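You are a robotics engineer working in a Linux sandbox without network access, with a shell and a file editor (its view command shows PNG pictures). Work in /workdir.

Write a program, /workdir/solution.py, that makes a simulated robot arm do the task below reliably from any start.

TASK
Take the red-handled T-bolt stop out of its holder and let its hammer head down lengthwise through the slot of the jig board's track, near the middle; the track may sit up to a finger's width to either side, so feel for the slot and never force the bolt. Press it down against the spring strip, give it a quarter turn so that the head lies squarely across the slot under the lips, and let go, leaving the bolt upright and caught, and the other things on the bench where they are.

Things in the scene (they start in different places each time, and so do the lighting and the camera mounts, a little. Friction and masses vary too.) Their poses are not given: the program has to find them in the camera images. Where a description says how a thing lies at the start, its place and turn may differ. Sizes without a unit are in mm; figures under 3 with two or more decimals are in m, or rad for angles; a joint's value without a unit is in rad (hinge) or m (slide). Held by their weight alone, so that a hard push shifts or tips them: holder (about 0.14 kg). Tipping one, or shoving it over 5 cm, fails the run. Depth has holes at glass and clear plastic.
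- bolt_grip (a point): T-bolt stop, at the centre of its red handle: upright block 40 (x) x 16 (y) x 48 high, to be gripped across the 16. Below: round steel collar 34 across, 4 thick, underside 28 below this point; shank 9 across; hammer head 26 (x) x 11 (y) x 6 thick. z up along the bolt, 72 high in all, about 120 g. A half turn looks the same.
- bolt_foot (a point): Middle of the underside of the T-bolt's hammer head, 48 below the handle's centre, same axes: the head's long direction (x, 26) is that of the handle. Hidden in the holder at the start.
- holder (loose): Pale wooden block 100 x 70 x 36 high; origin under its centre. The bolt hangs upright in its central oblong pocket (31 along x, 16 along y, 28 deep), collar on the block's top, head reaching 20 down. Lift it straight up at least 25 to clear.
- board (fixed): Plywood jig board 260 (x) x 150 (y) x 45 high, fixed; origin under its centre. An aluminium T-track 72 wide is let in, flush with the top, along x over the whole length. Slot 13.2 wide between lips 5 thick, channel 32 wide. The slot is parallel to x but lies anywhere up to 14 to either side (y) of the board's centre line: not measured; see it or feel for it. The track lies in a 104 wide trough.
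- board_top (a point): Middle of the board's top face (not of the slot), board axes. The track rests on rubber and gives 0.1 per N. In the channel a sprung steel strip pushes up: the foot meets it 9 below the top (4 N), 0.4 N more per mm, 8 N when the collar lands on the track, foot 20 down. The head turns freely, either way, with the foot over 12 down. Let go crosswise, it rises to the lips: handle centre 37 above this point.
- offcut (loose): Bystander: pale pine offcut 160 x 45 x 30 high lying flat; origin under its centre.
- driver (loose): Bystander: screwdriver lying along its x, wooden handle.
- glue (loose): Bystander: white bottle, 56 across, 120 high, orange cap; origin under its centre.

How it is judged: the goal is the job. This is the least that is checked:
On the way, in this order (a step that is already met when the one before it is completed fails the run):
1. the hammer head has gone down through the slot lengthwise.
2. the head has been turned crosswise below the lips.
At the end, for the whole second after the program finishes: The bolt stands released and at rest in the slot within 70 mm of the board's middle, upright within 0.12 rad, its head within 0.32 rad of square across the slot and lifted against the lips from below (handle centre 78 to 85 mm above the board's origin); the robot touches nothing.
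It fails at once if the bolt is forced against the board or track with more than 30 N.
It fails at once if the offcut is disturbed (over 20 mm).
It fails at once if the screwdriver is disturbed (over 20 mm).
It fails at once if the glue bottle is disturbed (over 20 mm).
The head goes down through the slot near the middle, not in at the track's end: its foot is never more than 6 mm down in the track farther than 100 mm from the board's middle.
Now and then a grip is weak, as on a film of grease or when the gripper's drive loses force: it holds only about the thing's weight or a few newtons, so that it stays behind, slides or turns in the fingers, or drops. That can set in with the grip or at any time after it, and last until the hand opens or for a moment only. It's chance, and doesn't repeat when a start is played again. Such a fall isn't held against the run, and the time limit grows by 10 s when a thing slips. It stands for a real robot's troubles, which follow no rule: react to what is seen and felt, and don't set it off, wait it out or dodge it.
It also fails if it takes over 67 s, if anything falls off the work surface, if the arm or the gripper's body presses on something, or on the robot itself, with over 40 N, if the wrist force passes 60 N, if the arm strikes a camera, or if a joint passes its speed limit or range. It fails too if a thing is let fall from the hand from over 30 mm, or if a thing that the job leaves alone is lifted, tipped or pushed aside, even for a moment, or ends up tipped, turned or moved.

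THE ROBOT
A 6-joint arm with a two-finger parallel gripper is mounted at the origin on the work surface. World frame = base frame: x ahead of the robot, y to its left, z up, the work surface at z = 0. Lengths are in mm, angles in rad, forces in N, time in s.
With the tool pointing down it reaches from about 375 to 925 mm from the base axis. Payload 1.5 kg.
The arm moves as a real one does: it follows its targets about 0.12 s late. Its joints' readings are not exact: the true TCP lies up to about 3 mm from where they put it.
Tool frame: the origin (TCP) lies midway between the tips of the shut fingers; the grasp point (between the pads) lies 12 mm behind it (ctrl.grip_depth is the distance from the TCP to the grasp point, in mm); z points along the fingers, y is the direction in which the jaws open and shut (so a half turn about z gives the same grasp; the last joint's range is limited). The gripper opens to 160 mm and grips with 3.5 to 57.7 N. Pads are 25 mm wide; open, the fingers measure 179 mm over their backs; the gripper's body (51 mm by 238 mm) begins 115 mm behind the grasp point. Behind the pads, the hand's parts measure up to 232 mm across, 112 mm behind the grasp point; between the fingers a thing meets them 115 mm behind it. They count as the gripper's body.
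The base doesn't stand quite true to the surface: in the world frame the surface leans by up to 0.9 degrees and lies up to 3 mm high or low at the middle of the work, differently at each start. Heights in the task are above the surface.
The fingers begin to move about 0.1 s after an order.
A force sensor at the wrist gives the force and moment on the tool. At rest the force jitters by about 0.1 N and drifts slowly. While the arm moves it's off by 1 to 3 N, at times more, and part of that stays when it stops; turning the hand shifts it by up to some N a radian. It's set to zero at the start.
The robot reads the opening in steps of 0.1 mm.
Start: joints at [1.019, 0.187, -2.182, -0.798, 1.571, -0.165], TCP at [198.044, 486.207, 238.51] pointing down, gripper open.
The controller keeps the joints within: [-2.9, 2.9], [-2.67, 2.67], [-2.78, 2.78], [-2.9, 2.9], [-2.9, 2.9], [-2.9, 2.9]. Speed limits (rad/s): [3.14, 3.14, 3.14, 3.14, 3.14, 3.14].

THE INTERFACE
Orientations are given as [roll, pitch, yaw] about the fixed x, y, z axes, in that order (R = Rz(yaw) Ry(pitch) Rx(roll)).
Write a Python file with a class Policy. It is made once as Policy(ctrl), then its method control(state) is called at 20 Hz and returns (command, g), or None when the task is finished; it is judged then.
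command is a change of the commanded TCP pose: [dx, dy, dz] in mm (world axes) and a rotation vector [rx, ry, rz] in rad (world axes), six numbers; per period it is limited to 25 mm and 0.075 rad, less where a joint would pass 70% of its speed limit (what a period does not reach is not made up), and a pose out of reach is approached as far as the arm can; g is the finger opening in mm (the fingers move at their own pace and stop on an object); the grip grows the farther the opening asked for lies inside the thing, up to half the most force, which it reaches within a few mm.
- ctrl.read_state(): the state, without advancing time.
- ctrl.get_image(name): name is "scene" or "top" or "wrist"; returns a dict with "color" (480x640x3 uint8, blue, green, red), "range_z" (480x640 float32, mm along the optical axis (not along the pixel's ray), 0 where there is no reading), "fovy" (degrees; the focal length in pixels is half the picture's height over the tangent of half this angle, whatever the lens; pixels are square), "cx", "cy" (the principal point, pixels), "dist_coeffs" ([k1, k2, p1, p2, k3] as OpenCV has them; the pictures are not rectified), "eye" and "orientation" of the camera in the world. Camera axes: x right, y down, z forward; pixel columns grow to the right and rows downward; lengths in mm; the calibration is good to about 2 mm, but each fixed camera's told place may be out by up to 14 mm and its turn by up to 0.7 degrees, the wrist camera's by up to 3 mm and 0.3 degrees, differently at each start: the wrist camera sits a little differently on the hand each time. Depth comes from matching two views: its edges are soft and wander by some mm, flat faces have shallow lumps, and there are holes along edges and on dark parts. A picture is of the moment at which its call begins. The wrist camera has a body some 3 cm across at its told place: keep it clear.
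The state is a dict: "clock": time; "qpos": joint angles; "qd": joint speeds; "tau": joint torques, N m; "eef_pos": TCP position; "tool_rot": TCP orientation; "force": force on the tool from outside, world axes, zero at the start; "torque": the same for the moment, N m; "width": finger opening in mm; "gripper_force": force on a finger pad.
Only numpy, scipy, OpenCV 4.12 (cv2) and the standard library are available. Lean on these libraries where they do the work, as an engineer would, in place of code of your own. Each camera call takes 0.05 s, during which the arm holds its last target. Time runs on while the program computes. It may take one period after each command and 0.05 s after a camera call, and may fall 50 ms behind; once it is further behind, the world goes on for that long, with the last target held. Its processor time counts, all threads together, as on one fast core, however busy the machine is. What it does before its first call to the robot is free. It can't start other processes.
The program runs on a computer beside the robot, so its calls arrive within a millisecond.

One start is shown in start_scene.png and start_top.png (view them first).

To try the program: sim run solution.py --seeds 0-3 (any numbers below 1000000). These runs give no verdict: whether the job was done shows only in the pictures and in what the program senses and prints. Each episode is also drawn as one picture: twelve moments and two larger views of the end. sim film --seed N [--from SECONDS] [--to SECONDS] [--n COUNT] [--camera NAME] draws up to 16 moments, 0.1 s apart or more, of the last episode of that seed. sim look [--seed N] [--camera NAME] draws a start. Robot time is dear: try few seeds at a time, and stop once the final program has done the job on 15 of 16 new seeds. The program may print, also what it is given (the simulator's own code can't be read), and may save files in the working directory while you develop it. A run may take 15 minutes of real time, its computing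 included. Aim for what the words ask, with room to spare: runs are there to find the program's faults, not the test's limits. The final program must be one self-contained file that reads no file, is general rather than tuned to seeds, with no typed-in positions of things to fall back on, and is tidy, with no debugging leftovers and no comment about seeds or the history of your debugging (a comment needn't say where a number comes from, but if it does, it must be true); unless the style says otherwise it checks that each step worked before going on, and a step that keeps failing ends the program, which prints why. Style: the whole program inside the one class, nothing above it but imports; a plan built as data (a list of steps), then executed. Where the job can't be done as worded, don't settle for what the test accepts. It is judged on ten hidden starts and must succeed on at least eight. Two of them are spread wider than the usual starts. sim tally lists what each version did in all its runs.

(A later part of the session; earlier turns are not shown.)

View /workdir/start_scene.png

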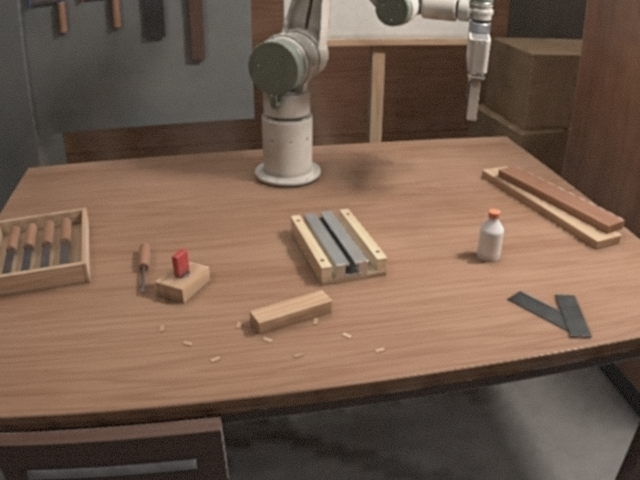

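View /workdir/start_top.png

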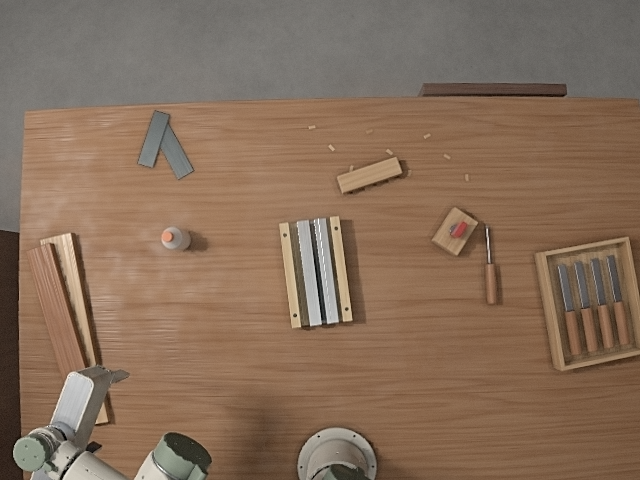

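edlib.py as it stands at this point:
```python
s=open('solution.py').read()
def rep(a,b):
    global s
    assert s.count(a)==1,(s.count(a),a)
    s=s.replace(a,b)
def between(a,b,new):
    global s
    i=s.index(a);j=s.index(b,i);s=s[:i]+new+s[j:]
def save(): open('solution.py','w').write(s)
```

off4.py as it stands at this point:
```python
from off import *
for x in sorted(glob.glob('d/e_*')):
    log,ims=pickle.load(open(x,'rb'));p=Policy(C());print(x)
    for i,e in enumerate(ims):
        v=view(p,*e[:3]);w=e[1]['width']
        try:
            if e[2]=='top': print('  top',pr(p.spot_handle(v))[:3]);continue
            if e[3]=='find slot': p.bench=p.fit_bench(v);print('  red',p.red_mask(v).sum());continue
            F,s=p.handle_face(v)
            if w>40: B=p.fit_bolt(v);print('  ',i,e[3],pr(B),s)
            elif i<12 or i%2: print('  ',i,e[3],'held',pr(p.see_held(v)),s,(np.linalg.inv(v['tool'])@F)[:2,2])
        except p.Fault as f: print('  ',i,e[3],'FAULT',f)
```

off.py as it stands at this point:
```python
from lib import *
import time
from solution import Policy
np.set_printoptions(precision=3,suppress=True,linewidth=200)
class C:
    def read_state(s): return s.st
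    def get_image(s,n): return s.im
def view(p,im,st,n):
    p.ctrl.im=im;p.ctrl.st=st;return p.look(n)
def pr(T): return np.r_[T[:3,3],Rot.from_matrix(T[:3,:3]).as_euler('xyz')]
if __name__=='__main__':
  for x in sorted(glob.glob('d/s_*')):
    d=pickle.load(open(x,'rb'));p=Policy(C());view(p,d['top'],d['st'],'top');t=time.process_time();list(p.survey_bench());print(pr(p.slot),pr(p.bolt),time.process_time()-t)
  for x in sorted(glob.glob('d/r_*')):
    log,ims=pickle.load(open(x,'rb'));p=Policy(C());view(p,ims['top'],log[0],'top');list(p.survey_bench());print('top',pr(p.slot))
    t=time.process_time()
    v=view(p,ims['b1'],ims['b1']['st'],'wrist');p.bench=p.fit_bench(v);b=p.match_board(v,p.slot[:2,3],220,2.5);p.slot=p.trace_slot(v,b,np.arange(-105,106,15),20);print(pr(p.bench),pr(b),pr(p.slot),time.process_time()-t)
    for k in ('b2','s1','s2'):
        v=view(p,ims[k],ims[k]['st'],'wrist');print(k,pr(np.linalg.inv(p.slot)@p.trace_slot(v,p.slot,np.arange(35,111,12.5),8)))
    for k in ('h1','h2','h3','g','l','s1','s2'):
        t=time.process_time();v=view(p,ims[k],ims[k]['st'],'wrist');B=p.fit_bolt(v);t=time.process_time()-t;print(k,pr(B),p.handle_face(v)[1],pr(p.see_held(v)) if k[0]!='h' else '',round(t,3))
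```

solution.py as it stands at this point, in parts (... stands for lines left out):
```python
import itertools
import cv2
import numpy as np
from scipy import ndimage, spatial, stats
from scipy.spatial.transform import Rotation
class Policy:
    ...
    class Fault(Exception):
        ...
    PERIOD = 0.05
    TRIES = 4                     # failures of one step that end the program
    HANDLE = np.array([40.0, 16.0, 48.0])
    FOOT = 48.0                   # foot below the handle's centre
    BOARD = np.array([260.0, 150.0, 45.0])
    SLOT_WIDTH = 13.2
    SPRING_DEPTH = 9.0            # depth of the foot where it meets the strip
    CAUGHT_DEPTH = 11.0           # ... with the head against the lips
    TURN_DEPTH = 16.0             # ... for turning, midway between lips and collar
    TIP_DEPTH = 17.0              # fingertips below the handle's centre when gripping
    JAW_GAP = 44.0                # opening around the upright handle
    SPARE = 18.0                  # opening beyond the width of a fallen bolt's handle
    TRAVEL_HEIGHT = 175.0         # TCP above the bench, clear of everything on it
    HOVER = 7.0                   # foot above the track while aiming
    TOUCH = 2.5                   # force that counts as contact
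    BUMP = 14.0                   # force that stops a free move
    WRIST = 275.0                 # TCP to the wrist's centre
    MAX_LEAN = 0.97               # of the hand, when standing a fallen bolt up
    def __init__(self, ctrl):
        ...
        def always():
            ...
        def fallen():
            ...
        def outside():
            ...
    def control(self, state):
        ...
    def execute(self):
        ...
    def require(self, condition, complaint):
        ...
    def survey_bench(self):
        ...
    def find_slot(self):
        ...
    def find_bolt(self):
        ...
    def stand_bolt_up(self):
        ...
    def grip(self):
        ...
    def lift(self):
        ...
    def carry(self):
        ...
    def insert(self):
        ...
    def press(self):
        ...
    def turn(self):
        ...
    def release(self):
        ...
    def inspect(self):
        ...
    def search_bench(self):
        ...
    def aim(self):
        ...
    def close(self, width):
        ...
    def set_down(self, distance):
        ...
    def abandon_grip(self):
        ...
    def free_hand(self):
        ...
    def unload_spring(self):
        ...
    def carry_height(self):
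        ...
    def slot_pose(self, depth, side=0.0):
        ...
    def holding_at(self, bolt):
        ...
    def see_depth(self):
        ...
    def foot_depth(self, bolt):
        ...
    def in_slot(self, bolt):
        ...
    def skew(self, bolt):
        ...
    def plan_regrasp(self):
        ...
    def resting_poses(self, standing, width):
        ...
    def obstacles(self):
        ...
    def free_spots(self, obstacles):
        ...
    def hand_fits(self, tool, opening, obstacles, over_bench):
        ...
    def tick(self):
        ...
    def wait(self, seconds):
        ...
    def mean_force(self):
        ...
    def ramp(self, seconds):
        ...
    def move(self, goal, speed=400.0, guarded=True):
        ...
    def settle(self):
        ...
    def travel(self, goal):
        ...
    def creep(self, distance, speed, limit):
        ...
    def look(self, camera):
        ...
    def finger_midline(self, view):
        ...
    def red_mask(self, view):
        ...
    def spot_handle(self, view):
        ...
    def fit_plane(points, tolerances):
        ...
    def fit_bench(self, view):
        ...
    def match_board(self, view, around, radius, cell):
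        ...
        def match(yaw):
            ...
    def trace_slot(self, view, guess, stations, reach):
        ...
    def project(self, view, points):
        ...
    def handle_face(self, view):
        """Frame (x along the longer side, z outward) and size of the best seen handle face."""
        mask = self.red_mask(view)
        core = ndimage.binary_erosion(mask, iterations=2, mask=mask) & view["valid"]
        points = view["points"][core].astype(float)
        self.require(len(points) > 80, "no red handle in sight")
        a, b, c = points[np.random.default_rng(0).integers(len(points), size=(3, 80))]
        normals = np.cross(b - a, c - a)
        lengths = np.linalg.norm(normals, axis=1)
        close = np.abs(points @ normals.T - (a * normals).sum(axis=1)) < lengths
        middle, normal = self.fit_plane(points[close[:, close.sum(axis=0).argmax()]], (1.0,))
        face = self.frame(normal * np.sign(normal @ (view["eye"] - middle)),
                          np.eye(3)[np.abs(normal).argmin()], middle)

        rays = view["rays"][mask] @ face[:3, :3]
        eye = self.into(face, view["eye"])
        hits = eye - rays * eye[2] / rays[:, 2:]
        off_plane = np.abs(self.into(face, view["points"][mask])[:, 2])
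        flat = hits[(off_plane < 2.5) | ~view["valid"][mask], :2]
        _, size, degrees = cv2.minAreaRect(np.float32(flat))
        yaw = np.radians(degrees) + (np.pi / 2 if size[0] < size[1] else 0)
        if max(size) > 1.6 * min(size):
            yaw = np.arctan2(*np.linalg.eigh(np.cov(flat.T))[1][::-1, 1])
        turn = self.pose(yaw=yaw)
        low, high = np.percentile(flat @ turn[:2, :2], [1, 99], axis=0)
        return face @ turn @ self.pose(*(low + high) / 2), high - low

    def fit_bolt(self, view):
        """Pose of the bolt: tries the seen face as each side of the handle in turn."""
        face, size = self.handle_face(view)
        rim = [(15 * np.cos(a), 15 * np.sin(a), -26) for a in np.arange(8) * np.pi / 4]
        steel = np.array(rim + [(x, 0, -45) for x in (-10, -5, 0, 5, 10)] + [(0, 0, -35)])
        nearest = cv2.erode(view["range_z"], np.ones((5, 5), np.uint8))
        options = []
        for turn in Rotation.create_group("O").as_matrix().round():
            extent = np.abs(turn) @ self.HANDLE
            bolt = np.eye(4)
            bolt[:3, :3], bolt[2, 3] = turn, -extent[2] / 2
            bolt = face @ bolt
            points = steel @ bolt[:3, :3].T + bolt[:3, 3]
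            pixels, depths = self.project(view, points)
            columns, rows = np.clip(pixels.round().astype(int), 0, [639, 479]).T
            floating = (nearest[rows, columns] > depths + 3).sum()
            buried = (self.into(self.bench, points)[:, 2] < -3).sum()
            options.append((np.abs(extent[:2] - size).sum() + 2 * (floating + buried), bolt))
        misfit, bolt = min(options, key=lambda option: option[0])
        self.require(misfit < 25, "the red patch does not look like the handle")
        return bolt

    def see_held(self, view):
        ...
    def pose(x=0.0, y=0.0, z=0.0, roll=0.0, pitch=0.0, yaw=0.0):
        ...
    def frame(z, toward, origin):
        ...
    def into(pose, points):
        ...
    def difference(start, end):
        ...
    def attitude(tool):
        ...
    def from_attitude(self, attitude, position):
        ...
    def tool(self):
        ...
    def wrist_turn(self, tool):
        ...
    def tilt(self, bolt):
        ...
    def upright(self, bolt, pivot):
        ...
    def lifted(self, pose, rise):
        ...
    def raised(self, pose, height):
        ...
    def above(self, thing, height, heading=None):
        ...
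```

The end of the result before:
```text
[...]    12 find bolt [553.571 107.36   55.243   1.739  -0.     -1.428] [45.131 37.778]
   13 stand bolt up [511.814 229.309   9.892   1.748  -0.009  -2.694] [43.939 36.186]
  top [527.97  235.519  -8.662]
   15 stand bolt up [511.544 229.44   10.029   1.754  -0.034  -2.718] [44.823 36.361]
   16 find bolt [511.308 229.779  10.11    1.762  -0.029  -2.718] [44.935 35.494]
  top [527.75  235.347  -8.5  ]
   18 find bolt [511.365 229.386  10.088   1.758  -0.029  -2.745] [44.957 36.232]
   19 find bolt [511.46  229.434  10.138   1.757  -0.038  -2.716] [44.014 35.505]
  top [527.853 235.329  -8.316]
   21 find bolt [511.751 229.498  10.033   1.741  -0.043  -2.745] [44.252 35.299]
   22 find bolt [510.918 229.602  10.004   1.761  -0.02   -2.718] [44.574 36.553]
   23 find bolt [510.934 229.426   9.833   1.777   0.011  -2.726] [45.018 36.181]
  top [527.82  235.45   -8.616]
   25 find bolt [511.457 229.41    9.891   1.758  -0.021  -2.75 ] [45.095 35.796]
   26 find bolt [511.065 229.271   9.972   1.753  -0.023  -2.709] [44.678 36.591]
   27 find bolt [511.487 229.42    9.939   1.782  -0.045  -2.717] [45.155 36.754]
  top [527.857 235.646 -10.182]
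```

```bash
cd /workdir; python3 - <<'E'
from edlib import *
between('''        rays = view["rays"][mask] @''','        _, size, degrees','''        on_face = mask & view["valid"]
        on_face[on_face] = np.abs(self.into(face, view["points"][on_face])[:, 2]) < 2.5
        on_face = cv2.medianBlur(on_face.astype(np.uint8), 5)
        holes = mask & ~view["valid"] & (cv2.dilate(on_face, np.ones((3, 3), np.uint8)) > 0)
        rays = view["rays"][(on_face > 0) | holes] @ face[:3, :3]
        self.require(len(rays) > 80, "no flat face on the red patch")
        eye = self.into(face, view["eye"])
        flat = (eye - rays * eye[2] / rays[:, 2:])[:, :2]
''')
rep("np.abs(extent[:2] - size).sum()","np.abs(extent[:2] - 2 - size).sum()")
save()
E
python3 off4.py > o.txt; grep -c . o.txt; grep FAULT o.txt; grep -A14 -e 14170376 -e 14355818 -e 14449950 -e 14449920 o.txt; python3 - <<'E'
import re,numpy as np
for key in ('held','bolt','inspect'):
    a=np.array([[float(x) for x in re.findall(r'\[([^\]]*)\]',l)[1].split()] for l in open('/workdir/o.txt') if key in l and 'FAULT' not in l and l.count('[')>1])
    a=a[a[:,1]<28];print(key,len(a),a.min(0),np.median(a,0),a.max(0))
E
```

```text
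189
d/e_14170376.pkl
  top [ 469.574 -138.892   52.72 ]
  red 0
   2 find bolt [ 457.002 -142.141   59.649    0.026   -0.008    0.008] [36.321 13.185]
   3 find bolt [ 456.772 -142.162   59.75     0.017    0.001    0.024] [35.761 12.78 ]
   4 grip held [  0.215   0.    -17.735   3.142   0.      0.   ] [37.325 15.366] [0.009 0.042]
   5 lift held [  0.304   0.    -17.835   3.142   0.      0.   ] [37.095 14.992] [-0.009  0.017]
   6 carry held [  0.319   0.    -17.659   3.142   0.      0.   ] [37.38  14.759] [ 0.01  -0.016]
   7 insert held [  0.251   0.    -17.61    3.142   0.      0.   ] [37.454 14.405] [0.005 0.02 ]
   8 insert held [  0.07    0.    -17.675   3.142   0.      0.   ] [37.279 14.639] [-0.008 -0.015]
   9 press held [  0.382   0.    -17.77    3.142   0.      0.   ] [37.228 14.643] [0.018 0.001]
   10 press held [  0.346   0.    -17.701   3.142   0.      0.   ] [37.335 14.901] [0.011 0.004]
   11 turn held [  0.088   0.    -17.707   3.142   0.      0.   ] [37.472 15.378] [-0.005  0.014]
   12 inspect [619.071 138.212  80.417  -0.005   0.009  -1.819] [36.746 13.239]
d/e_14209313.pkl
--
d/e_14355818.pkl
  top [ 522.953 -228.714   53.457]
  red 0
   2 find bolt [ 520.983 -224.379   62.965   -0.021   -0.004   -0.339] [36.359 13.095]
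   3 find bolt [ 520.502 -224.154   63.183   -0.011    0.025   -0.317] [36.886 14.054]
   4 grip held [  1.017   0.    -17.63    3.142   0.      0.   ] [37.018 14.847] [ 0.008 -0.006]
   5 lift held [  1.037   0.    -17.76    3.142   0.      0.   ] [37.066 14.893] [-0.009  0.01 ]
   6 find bolt [474.193  94.302  82.987   0.074  -0.009   0.175] [36.703 13.669]
   7 find bolt [473.923  94.557  83.161   0.06    0.033   0.206] [36.793 13.266]
   8 grip held [  1.87    0.    -17.514   3.142   0.      0.   ] [36.691 14.911] [ 0.019 -0.022]
   9 press held [  1.68    0.    -17.597   3.142   0.      0.   ] [37.198 14.756] [0.011 0.012]
   10 press held [  1.755   0.    -17.685   3.142   0.      0.   ] [37.165 14.665] [0.01  0.016]
   11 turn held [  1.695   0.    -17.784   3.142   0.      0.   ] [37.326 14.672] [ 0.007 -0.03 ]
   12 inspect [475.263  93.721  81.247  -0.048   0.017   1.743] [37.1   12.893]
d/e_14449917.pkl
--
d/e_14449920.pkl
  top [ 406.745 -114.397   44.928]
  red 588
  red 581
   3 find bolt [ 408.512 -123.841   65.778    0.003   -0.002    0.592] [37.181 12.771]
   4 find bolt [ 408.377 -122.796   66.163    0.065   -0.011    0.6  ] [37.316 13.513]
   5 grip held [  0.101   0.    -17.724   3.142   0.      0.   ] [38.079 14.904] [-0.009  0.034]
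   6 lift held [  0.364   0.    -17.678   3.142   0.      0.   ] [37.349 15.296] [0.01  0.036]
   7 carry held [-6.108  0.     9.211  3.142  0.     0.   ] [36.428 14.684] [ 0.012 -0.041]
   8 insert held [-6.14   0.     9.245  3.142  0.     0.   ] [36.166 14.52 ] [-0.001 -0.04 ]
   9 insert held [-5.92   0.     9.052  3.142  0.     0.   ] [36.616 14.936] [ 0.005 -0.027]
   10 insert held [-5.856  0.     9.409  3.142  0.     0.   ] [36.571 14.564] [ 0.024 -0.029]
   11 insert held [-5.874  0.     9.181  3.142  0.     0.   ] [36.226 15.082] [ 0.003 -0.06 ]
   13 press held [-5.899  0.     9.135  3.142  0.     0.   ] [36.198 14.517] [ 0.009 -0.034]
   15 turn held [-5.975  0.     9.118  3.142  0.     0.   ] [36.39  14.601] [-0.     0.008]
--
d/e_14449950.pkl
  top [ 406.539 -273.563   39.364]
  red 0
  red 0
   3 find bolt [ 408.165 -277.032   62.968    0.008    0.017   -0.512] [35.907 13.194]
   4 find bolt [ 407.711 -277.723   63.081   -0.025    0.01    -0.566] [36.917 14.051]
   5 grip held [  0.524   0.    -17.64    3.142   0.      0.   ] [37.7   14.935] [0.01  0.015]
   6 lift held [  0.405   0.    -17.791   3.142   0.      0.   ] [37.474 14.95 ] [-0.005  0.013]
   7 find bolt [509.32   91.705  53.157   1.565  -0.006   3.105] [44.754 36.402]
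   8 find bolt [509.41   91.504  52.991   1.561  -0.014   3.098] [45.767 37.112]
   9 stand bolt up [568.376 255.928  48.129   0.087  -0.015   0.391] [34.91  13.729]
   10 stand bolt up [567.54  255.522  48.805  -0.001   0.009  -2.737] [60.205 35.059]
   11 grip held [ -1.187   0.    -17.276   3.142   0.      0.   ] [37.552 14.677] [0.008 0.017]
   13 carry held [ -0.981   0.    -17.339   3.142   0.      0.   ] [37.223 14.943] [ 0.005 -0.015]
   15 insert held [ -1.059   0.    -17.243   3.142   0.      0.   ] [37.471 14.762] [0.002 0.032]
held 71 [35.856 13.995] [37.048 14.904] [38.079 15.43 ]
bolt 27 [34.91  12.403] [36.079 13.266] [37.316 14.061]
inspect 7 [35.878 12.893] [37.1   13.272] [37.32  13.989]
```

```bash
cd /workdir; cat > t.py <<'E'
from off import *
from scipy import ndimage
log,ims=pickle.load(open('d/e_14449950.pkl','rb'));p=Policy(C());v=view(p,*ims[10][:3]);o=v['color'].copy();o[p.red_mask(v)]=(0,255,0)
cv2.imwrite('m.png',np.hstack([v['color'],o,hv(v)]))
R=[]
for x in sorted(glob.glob('d/e_*')):
    log,ims=pickle.load(open(x,'rb'));p=Policy(C())
    for e in ims:
        if e[2]!='wrist':continue
        v=view(p,*e[:3])
        if e[3]=='find slot': p.bench=p.fit_bench(v);continue
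        if e[1]['width']<40: continue
        F,s=p.handle_face(v)
        if s[1]>20:continue
        Q=p.into(F,v['points']);r=[np.arccos(F[:3,2]@p.bench[:3,2])]
        for a,b in((16,5),(15,4),(14,3)):
            m=v['valid']&(abs(Q[...,0])<a)&(abs(Q[...,1])<b)&(abs(Q[...,2])<3)
            r.append(np.arccos(abs(p.fit_plane(v['points'][m],())[1]@p.bench[:3,2])))
        R.append(r)
print(np.mean(R,0),np.max(R,0))
E
python3 t.py
```

View /workdir/m.png

```text
[0.035 0.021 0.02  0.026] [0.078 0.068 0.071 0.087]
```

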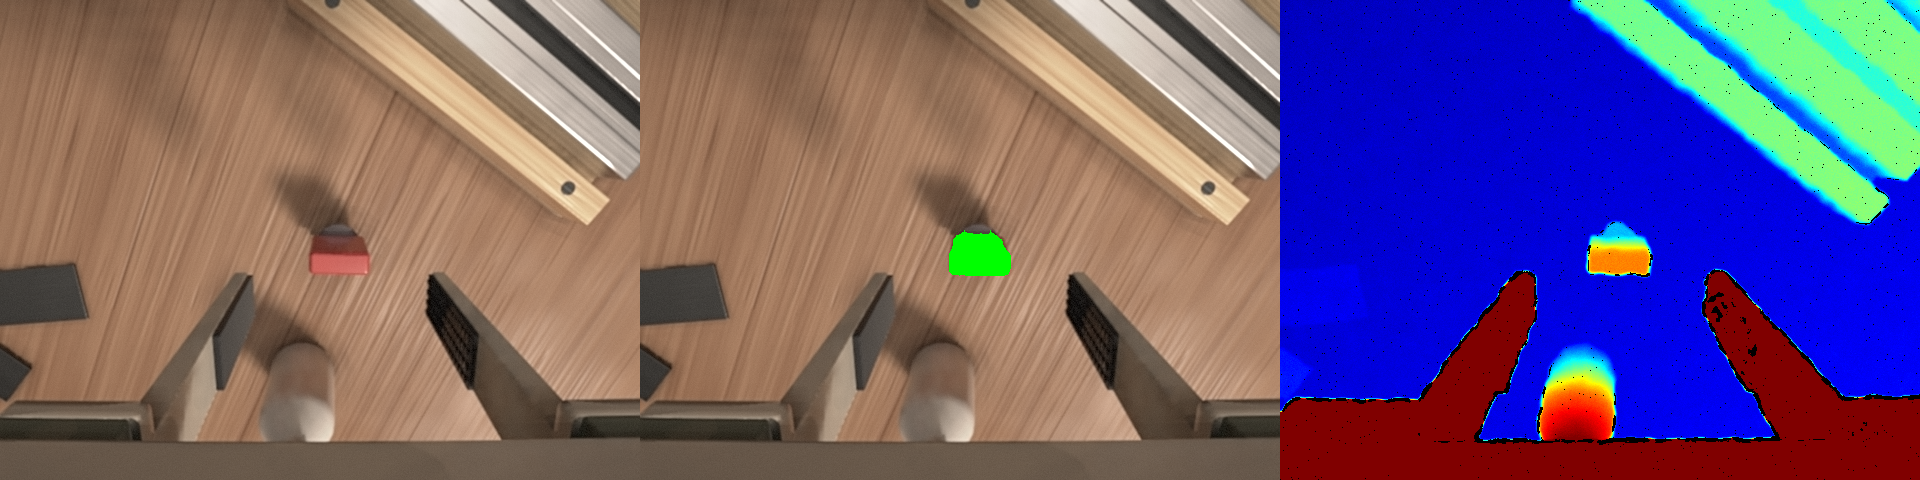

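```bash
cd /workdir; python3 - <<'E'
from edlib import *
between('''        lengths = np.linalg.norm(normals''','''        face = self.frame(normal''','''        normals /= np.linalg.norm(normals, axis=1, keepdims=True) + 1e-9
        close = np.abs(points @ normals.T - (a * normals).sum(axis=1)) < 1.0
        facing = np.abs(normals @ (view["eye"] - points.mean(axis=0)))
        best = (close.sum(axis=0) * facing).argmax()
        middle, normal = self.fit_plane(points[close[:, best]], (1.0,))
''')
rep('''        return face @ turn @ self.pose(*(low + high) / 2), high - low
''','''        face, size = face @ turn @ self.pose(*(low + high) / 2), high - low

        inner = (np.abs(self.into(face, points)) < [*(size / 2 - 2), 3]).all(axis=1)
        self.require(inner.sum() > 30, "no flat face on the red patch")
        normal = self.fit_plane(points[inner], ())[1]     # away from the soft edges
        return self.frame(normal * np.sign(normal @ face[:3, 2]), face[:3, 0], face[:3, 3]), size
''')
save()
E
python3 off4.py > o.txt; grep FAULT o.txt; grep -e inspect o.txt;  grep -A12 14449950 o.txt;  grep -A14 14449917 o.txt
sed -i 's/if 0<s.n<4:/if 0<s.n<7:/' droptail.py
(cat solution.py devtail.py droptail.py; echo "WHEN=[110,150,90]") > drop.py; sim run drop.py --seeds 9,11,13 | cut -c1-200 | grep -v -e 'survey' -e 'find slot'
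```

```text
   13 inspect [464.45  191.922  81.186   0.004  -0.007   1.846] [37.32  13.818]
   12 inspect [478.255 158.344  86.349   0.004   0.009  -1.841] [36.337 13.665]
   12 inspect [619.    138.358  80.586  -0.01    0.008  -1.818] [36.493 13.209]
   12 inspect [439.987  83.776  82.55    0.012  -0.009   1.421] [35.878 13.989]
   12 inspect [474.142  93.775  81.216  -0.002   0.007   1.743] [37.1   12.893]
   16 inspect [606.358  92.633  83.732   0.014   0.012   1.365] [37.261 13.272]
   19 inspect [524.374  64.919  81.412   0.005  -0.01    1.332] [36.916 13.149]
d/e_14449950.pkl
  top [ 406.539 -273.563   39.364]
  red 0
  red 0
   3 find bolt [ 407.902 -277.397   62.969   -0.011    0.019   -0.512] [35.907 13.194]
   4 find bolt [ 408.074 -277.724   63.075   -0.017   -0.003   -0.566] [36.917 14.051]
   5 grip held [  0.524   0.    -17.64    3.142   0.      0.   ] [37.7   14.935] [-0.     0.011]
   6 lift held [  0.405   0.    -17.791   3.142   0.      0.   ] [37.474 14.95 ] [0.005 0.002]
   7 find bolt [509.344  91.77   53.158   1.557  -0.003   3.105] [44.754 36.402]
   8 find bolt [509.43   91.53   52.991   1.558  -0.012   3.098] [45.767 37.112]
   9 stand bolt up [568.401 255.188  48.076   0.058  -0.004   0.391] [34.91  13.729]
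   10 stand bolt up [567.256 254.936  48.217   0.075   0.015   0.406] [35.743 13.871]
   11 grip held [ -1.187   0.    -17.276   3.142   0.      0.   ] [37.552 14.677] [ 0.006 -0.008]
d/e_14449917.pkl
  top [ 483.211 -341.971   51.728]
  red 0
  red 0
   3 find bolt [ 496.226 -342.647   60.196    0.011    0.01     0.587] [35.527 13.641]
   4 find bolt [ 496.092 -342.211   60.214    0.021    0.004    0.562] [35.988 13.965]
   5 grip held [  0.825   0.    -17.399   3.142   0.      0.   ] [37.034 14.708] [-0.002 -0.002]
   6 lift held [  0.646   0.    -17.328   3.142   0.      0.   ] [36.721 15.092] [-0.005  0.004]
   7 carry held [ 2.107  4.97  14.7    2.933  0.     0.   ] [36.877 14.69 ] [-0.005 -0.207]
   8 insert held [ 2.46   4.776 14.872  2.941  0.     0.   ] [36.542 15.172] [-0.002 -0.199]
   9 insert held [ 2.341  4.716 14.913  2.944  0.     0.   ] [36.974 14.811] [-0.003 -0.196]
   10 insert held [ 2.299  4.945 14.767  2.934  0.     0.   ] [36.761 15.09 ] [ 0.003 -0.206]
   11 insert held [ 2.379  3.852 15.084  2.98   0.     0.   ] [36.791 15.297] [-0.001 -0.16 ]
   13 insert held [ 2.378  4.321 14.721  2.961  0.     0.   ] [36.916 15.149] [ 0.003 -0.18 ]
   15 insert held [ 2.527  4.344 14.879  2.96   0.     0.   ] [36.412 15.361] [ 0.004 -0.181]
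seed 9: ran (49.78 s, 0.28 s of it while the program computed)
  peaks (forces smoothed over 0.04 s; joint_speed as a share of its limit): {'wrist_N': 4.79, 'joint_speed': 0.46}
  printed:
    7.0 find bolt: maxF [1.19 2.02 2.29] F [-0.49 -0.63 -0.4 ] gf 0.0 held None bolt/slot [ -17.66 -382.8    19.42   -0.06   -0.     -0.86]
    10.0 grip: maxF [1.32 1.56 1.28] F [-1.36 -0.19  0.5 ] gf 28.8 held [ -1.33   0.   -17.15   3.14   0.     0.  ] bolt/slot [ -16.69 -381.87   19.38    0.      0.     -0.86]
    11.2 lift: maxF [1.82 1.02 5.07] F [-0.73 -0.75  0.04] gf 28.8 held [ -1.07   0.   -17.19   3.14   0.     0.  ] bolt/slot [ -16.69 -381.87   19.38    0.      0.     -0.86]
    DROP 12.5667 [ -2.05 -77.22 107.47]
    13.1 s: 'carry' failed: the bolt slipped out of the fingers
    15.4 find bolt: maxF [0.91 2.05 1.99] F [-0.56 -0.49 -0.31] gf 0.0 held None bolt/slot [ 2.35 46.69 12.47  1.76  0.01  3.11]
    15.4167 fallen [600.16 147.65  54.34   1.76   0.    -3.  ] axis [-0.14  0.97 -0.19]
     grasp [-0.88 -0.12  1.71] [601.94 134.89  49.82] 40.0 rest [566.43 253.    44.76   0.    -0.01  -2.72] place [0.79 0.36 1.99] 0.12
    31.8 stand bolt up: maxF [1.25 1.49 4.35] F [-0.57 -0.06 -0.43] gf 0.0 held None bolt/slot [-11.83 157.34   3.05  -0.03  -0.01   0.24]
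    35.9 grip: maxF [1.18 1.13 1.11] F [-1.32 -0.94  1.12] gf 28.8 held [  0.22   0.   -17.44   3.14   0.     0.  ] bolt/slot [-12.24 157.96   3.03   0.     0.     0.24]
    37.0 lift: maxF [1.67 1.15 4.74] F [-0.32 -0.58  0.11] gf 28.8 held [  0.01   0.   -17.48   3.14   0.     0.  ] bolt/slot [-12.24 157.96   3.03   0.     0.     0.24]
    38.1 carry: maxF [1.26 2.23 2.84] F [-0.76 -0.12 -1.85] gf 28.8 held [  0.38   0.   -17.37   3.14   0.     0.  ] bolt/slot [ 0.19 -0.01 86.14  0.    0.   -0.  ]
    42.2 insert: maxF [1.46 1.07 3.74] F [-1.56 -0.54  2.13] gf 28.8 held [  0.37   0.   -17.27   3.14   0.     0.  ] bolt/slot [ 0.79 -0.53 38.75 -0.   -0.   -0.  ]
    43.7 press: maxF [1.56 0.76 4.3 ] F [ 0.99 -0.47  4.2 ] gf 28.8 held [ -0.05   0.   -17.33   3.14   0.     0.  ] bolt/slot [-0.1  -0.46 31.99 -0.   -0.   -0.  ]
    46.2 turn: maxF [1.16 1.44 5.  ] F [-0.38 -0.25  4.6 ] gf 28.8 held [  0.36   0.   -17.43   3.14   0.     0.  ] bolt/slot [-0.47 -0.77 31.82 -0.   -0.   -1.57]
    48.4 release: maxF [1.72 0.52 4.62] F [-1.31 -0.14 -0.45] gf 0.0 held None bolt/slot [-0.47 -0.77 31.82 -0.   -0.   -1.57]
    done: handle 36.9 mm above the track, -1.1 along and -0.5 across the slot, -0.006 rad off square, leaning 0.018 rad
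    48.5 inspect: maxF [1.31 0.14 0.45] F [-1.1  -0.2  -0.18] gf 0.0 held None bolt/slot [-1.1  -0.53 36.89  0.02 -0.01  1.56]
    id 14654267
seed 11: ran (65.07 s, 0.32 s of it while the program computed)
  peaks (forces smoothed over 0.04 s; joint_speed as a share of its limit): {'wrist_N': 5.58, 'joint_speed': 0.49}
  printed:
    7.3 find bolt: maxF [1.36 1.76 2.16] F [-0.37  0.28  0.15] gf 0.0 held None bolt/slot [  91.46 -358.25   17.98    0.03   -0.      0.84]
    10.3 grip: maxF [0.82 0.88 1.98] F [-0.79  0.49  2.17] gf 28.8 held [  0.6    0.   -17.68   3.14   0.     0.  ] bolt/slot [  92.05 -358.83   17.96    0.      0.      0.84]
    11.5 lift: maxF [0.88 0.97 3.4 ] F [-0.03  0.16  0.76] gf 28.8 held [  0.53   0.   -17.62   3.14   0.     0.  ] bolt/slot [  92.05 -358.83   17.96    0.      0.      0.84]
    DROP 12.8083 [ 19.29 -77.84 103.95]
    13.4 s: 'carry' failed: the bolt slipped out of the fingers
    15.6 find bolt: maxF [0.92 1.27 2.02] F [-0.08  0.6   0.46] gf 0.0 held None bolt/slot [ 0.07 38.35  7.79  1.93 -0.01  3.13]
    15.6083 fallen [516.46  64.12  47.13   1.94   0.     2.85] axis [ 0.27  0.89 -0.36]
     grasp [-0.02  0.01  1.28] [514.84  58.69  45.29] 40.0 rest [372.75 233.82   5.3    1.77  -0.    -2.58] place [0.13 0.08 2.13] 0.1
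    29.7167 fallen [375.02 232.59   5.68   1.76   0.    -2.58] axis [-0.53  0.83 -0.19]
     grasp [-0.75 -0.48  2.14] [378.18 227.62   6.8 ] 40.0 rest [372.63 234.09  40.8    0.01  -0.    -2.58] place [0.73 0.46 2.13] 0.09
    45.0 stand bolt up: maxF [1.45 2.52 5.11] F [ 0.09 -0.33  0.15] gf 0.0 held None bolt/slot [-182.26  159.53    3.36   -0.07   -0.      0.88]
    49.4 grip: maxF [0.88 1.34 0.97] F [-0.22  0.04 -0.32] gf 28.7 held [ -2.37   0.   -17.77   3.14   0.     0.  ] bolt/slot [-183.5   160.49    3.31    0.      0.      0.88]
    50.6 lift: maxF [1.05 0.86 3.31] F [0.11 0.4  0.92] gf 22.3 held [ -2.38   0.   -17.64   3.14   0.     0.  ] bolt/slot [-183.5   160.49    3.31    0.      0.      0.88]
    52.0 carry: maxF [2.8  1.34 2.15] F [-0.66  0.91 -1.32] gf 22.3 held [ -2.17   0.   -17.85   3.14   0.     0.  ] bolt/slot [-1.34  0.14 87.19 -0.    0.    0.  ]
    56.1 insert: maxF [1.17 0.91 3.21] F [-0.18  0.21  1.72] gf 22.3 held [ -2.45   0.   -18.15   3.14   0.     0.  ] bolt/slot [ 0.73 -0.03 38.8   0.   -0.    0.  ]
    58.7 press: maxF [1.6  0.81 5.06] F [-1.45  0.55  5.  ] gf 22.3 held [ -2.24   0.   -22.54   3.14   0.     0.  ] bolt/slot [ 0.22 -0.01 32.28 -0.    0.    0.  ]
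    61.1 turn: maxF [1.63 1.01 5.39] F [ 0.89 -0.77  5.01] gf 22.3 held [ -2.19   0.   -22.64   3.14   0.     0.  ] bolt/slot [ 0.87 -0.27 32.71 -0.    0.    1.57]
    63.7 release: maxF [1.   1.1  5.14] F [-0.12 -0.06  0.27] gf 0.0 held None bolt/slot [ 0.87 -0.27 32.71 -0.    0.    1.57]
    done: handle 36.7 mm above the track, 0.8 along and 0.2 across the slot, 0.002 rad off square, leaning 0.012 rad
    63.8 inspect: maxF [0.12 0.06 0.27] F [-0.11 -0.01  0.13] gf 0.0 held None bolt/slot [ 0.76  0.17 36.72 -0.01  0.    1.57]
    id 14654189
seed 13: ran (48.88 s, 0.33 s of it while the program computed)
  peaks (forces smoothed over 0.04 s; joint_speed as a share of its limit): {'wrist_N': 4.88, 'joint_speed': 0.55}
  printed:
    6.9 find bolt: maxF [1.31 1.88 2.08] F [ 0.5   0.32 -0.12] gf 0.0 held None bolt/slot [   3.01 -185.54   18.96   -0.     -0.      0.69]
    9.7 grip: maxF [1.04 0.97 0.88] F [0.39 0.44 1.04] gf 28.8 held [  1.3    0.   -17.46   3.14   0.     0.  ] bolt/slot [   2.93 -185.5    18.96    0.      0.      0.69]
    11.0 lift: maxF [1.65 1.06 3.2 ] F [0.38 0.72 0.33] gf 28.8 held [  1.4    0.   -17.51   3.14   0.     0.  ] bolt/slot [   2.93 -185.5    18.96    0.      0.      0.69]
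    DROP 11.4667 [   0.11 -137.13  101.2 ]
    12.0 s: 'carry' failed: the bolt slipped out of the fingers
    14.3 find bolt: maxF [2.01 1.13 2.03] F [ 0.97  0.42 -0.19] gf 0.0 held None bolt/slot [-28.94 -16.61  12.28   1.77   0.07  -2.99]
    14.2667 fallen [559.18  24.76  57.37   1.77   0.06  -3.13] axis [-0.    0.98 -0.2 ]
     grasp [-0.89 -0.06 -1.59] [559.18  18.87  58.54] 40.0 rest [ 423.18 -121.7    48.98   -0.     -0.01    2.86] place [ 0.84 -0.24 -1.85] 0.1
    30.4 stand bolt up: maxF [2.28 2.09 4.44] F [1.56 0.   0.03] gf 0.0 held None bolt/slot [-144.73 -177.05    3.87    0.11    0.01   -0.15]
    34.4 grip: maxF [1.79 1.   0.95] F [0.68 0.71 0.06] gf 28.7 held [  1.87   0.   -17.63   3.14   0.     0.  ] bolt/slot [-144.86 -179.59    3.73    0.      0.     -0.15]
    35.5 lift: maxF [1.24 0.94 3.4 ] F [0.35 0.41 0.66] gf 28.7 held [  1.74   0.   -17.67   3.14   0.     0.  ] bolt/slot [-144.86 -179.59    3.73    0.      0.     -0.15]
    36.8 carry: maxF [2.36 1.98 3.5 ] F [ 1.05  0.51 -1.24] gf 28.7 held [  1.9    0.   -17.76   3.14   0.     0.  ] bolt/slot [-2.34 -0.21 85.2   0.    0.01 -0.  ]
    40.9 insert: maxF [1.41 1.33 3.3 ] F [0.08 0.77 2.38] gf 28.7 held [  1.46   0.   -17.66   3.14   0.     0.  ] bolt/slot [-0.46 -0.19 38.6   0.   -0.   -0.  ]
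    42.3 press: maxF [2.58 0.86 4.72] F [2.47 0.86 4.76] gf 28.7 held [  1.75   0.   -17.8    3.14   0.     0.  ] bolt/slot [-0.61 -0.24 32.09  0.    0.   -0.  ]
    44.8 turn: maxF [2.6  1.19 5.48] F [-0.38  1.19  4.75] gf 28.7 held [  1.67   0.   -17.68   3.14   0.     0.  ] bolt/slot [-1.4   0.43 31.52  0.    0.    1.57]
    47.5 release: maxF [1.17 1.31 4.75] F [0.23 0.05 0.17] gf 0.0 held None bolt/slot [-1.4   0.43 31.52  0.    0.    1.57]
    done: handle 36.8 mm above the track, -0.8 along and -0.1 across the slot, 0.012 rad off square, leaning 0.016 rad
    47.6 inspect: maxF [0.23 0.05 0.17] F [ 0.07  0.03 -0.02] gf 0.0 held None bolt/slot [-0.79 -0.09 36.82  0.01 -0.01  1.58]
    id 14654422
seed 9 drawn, picture: /workdir/pics/film_22_9.png
seed 11 drawn, picture: /workdir/pics/film_22_11.png
seed 13 drawn, picture: /workdir/pics/film_22_13.png
3 run
```

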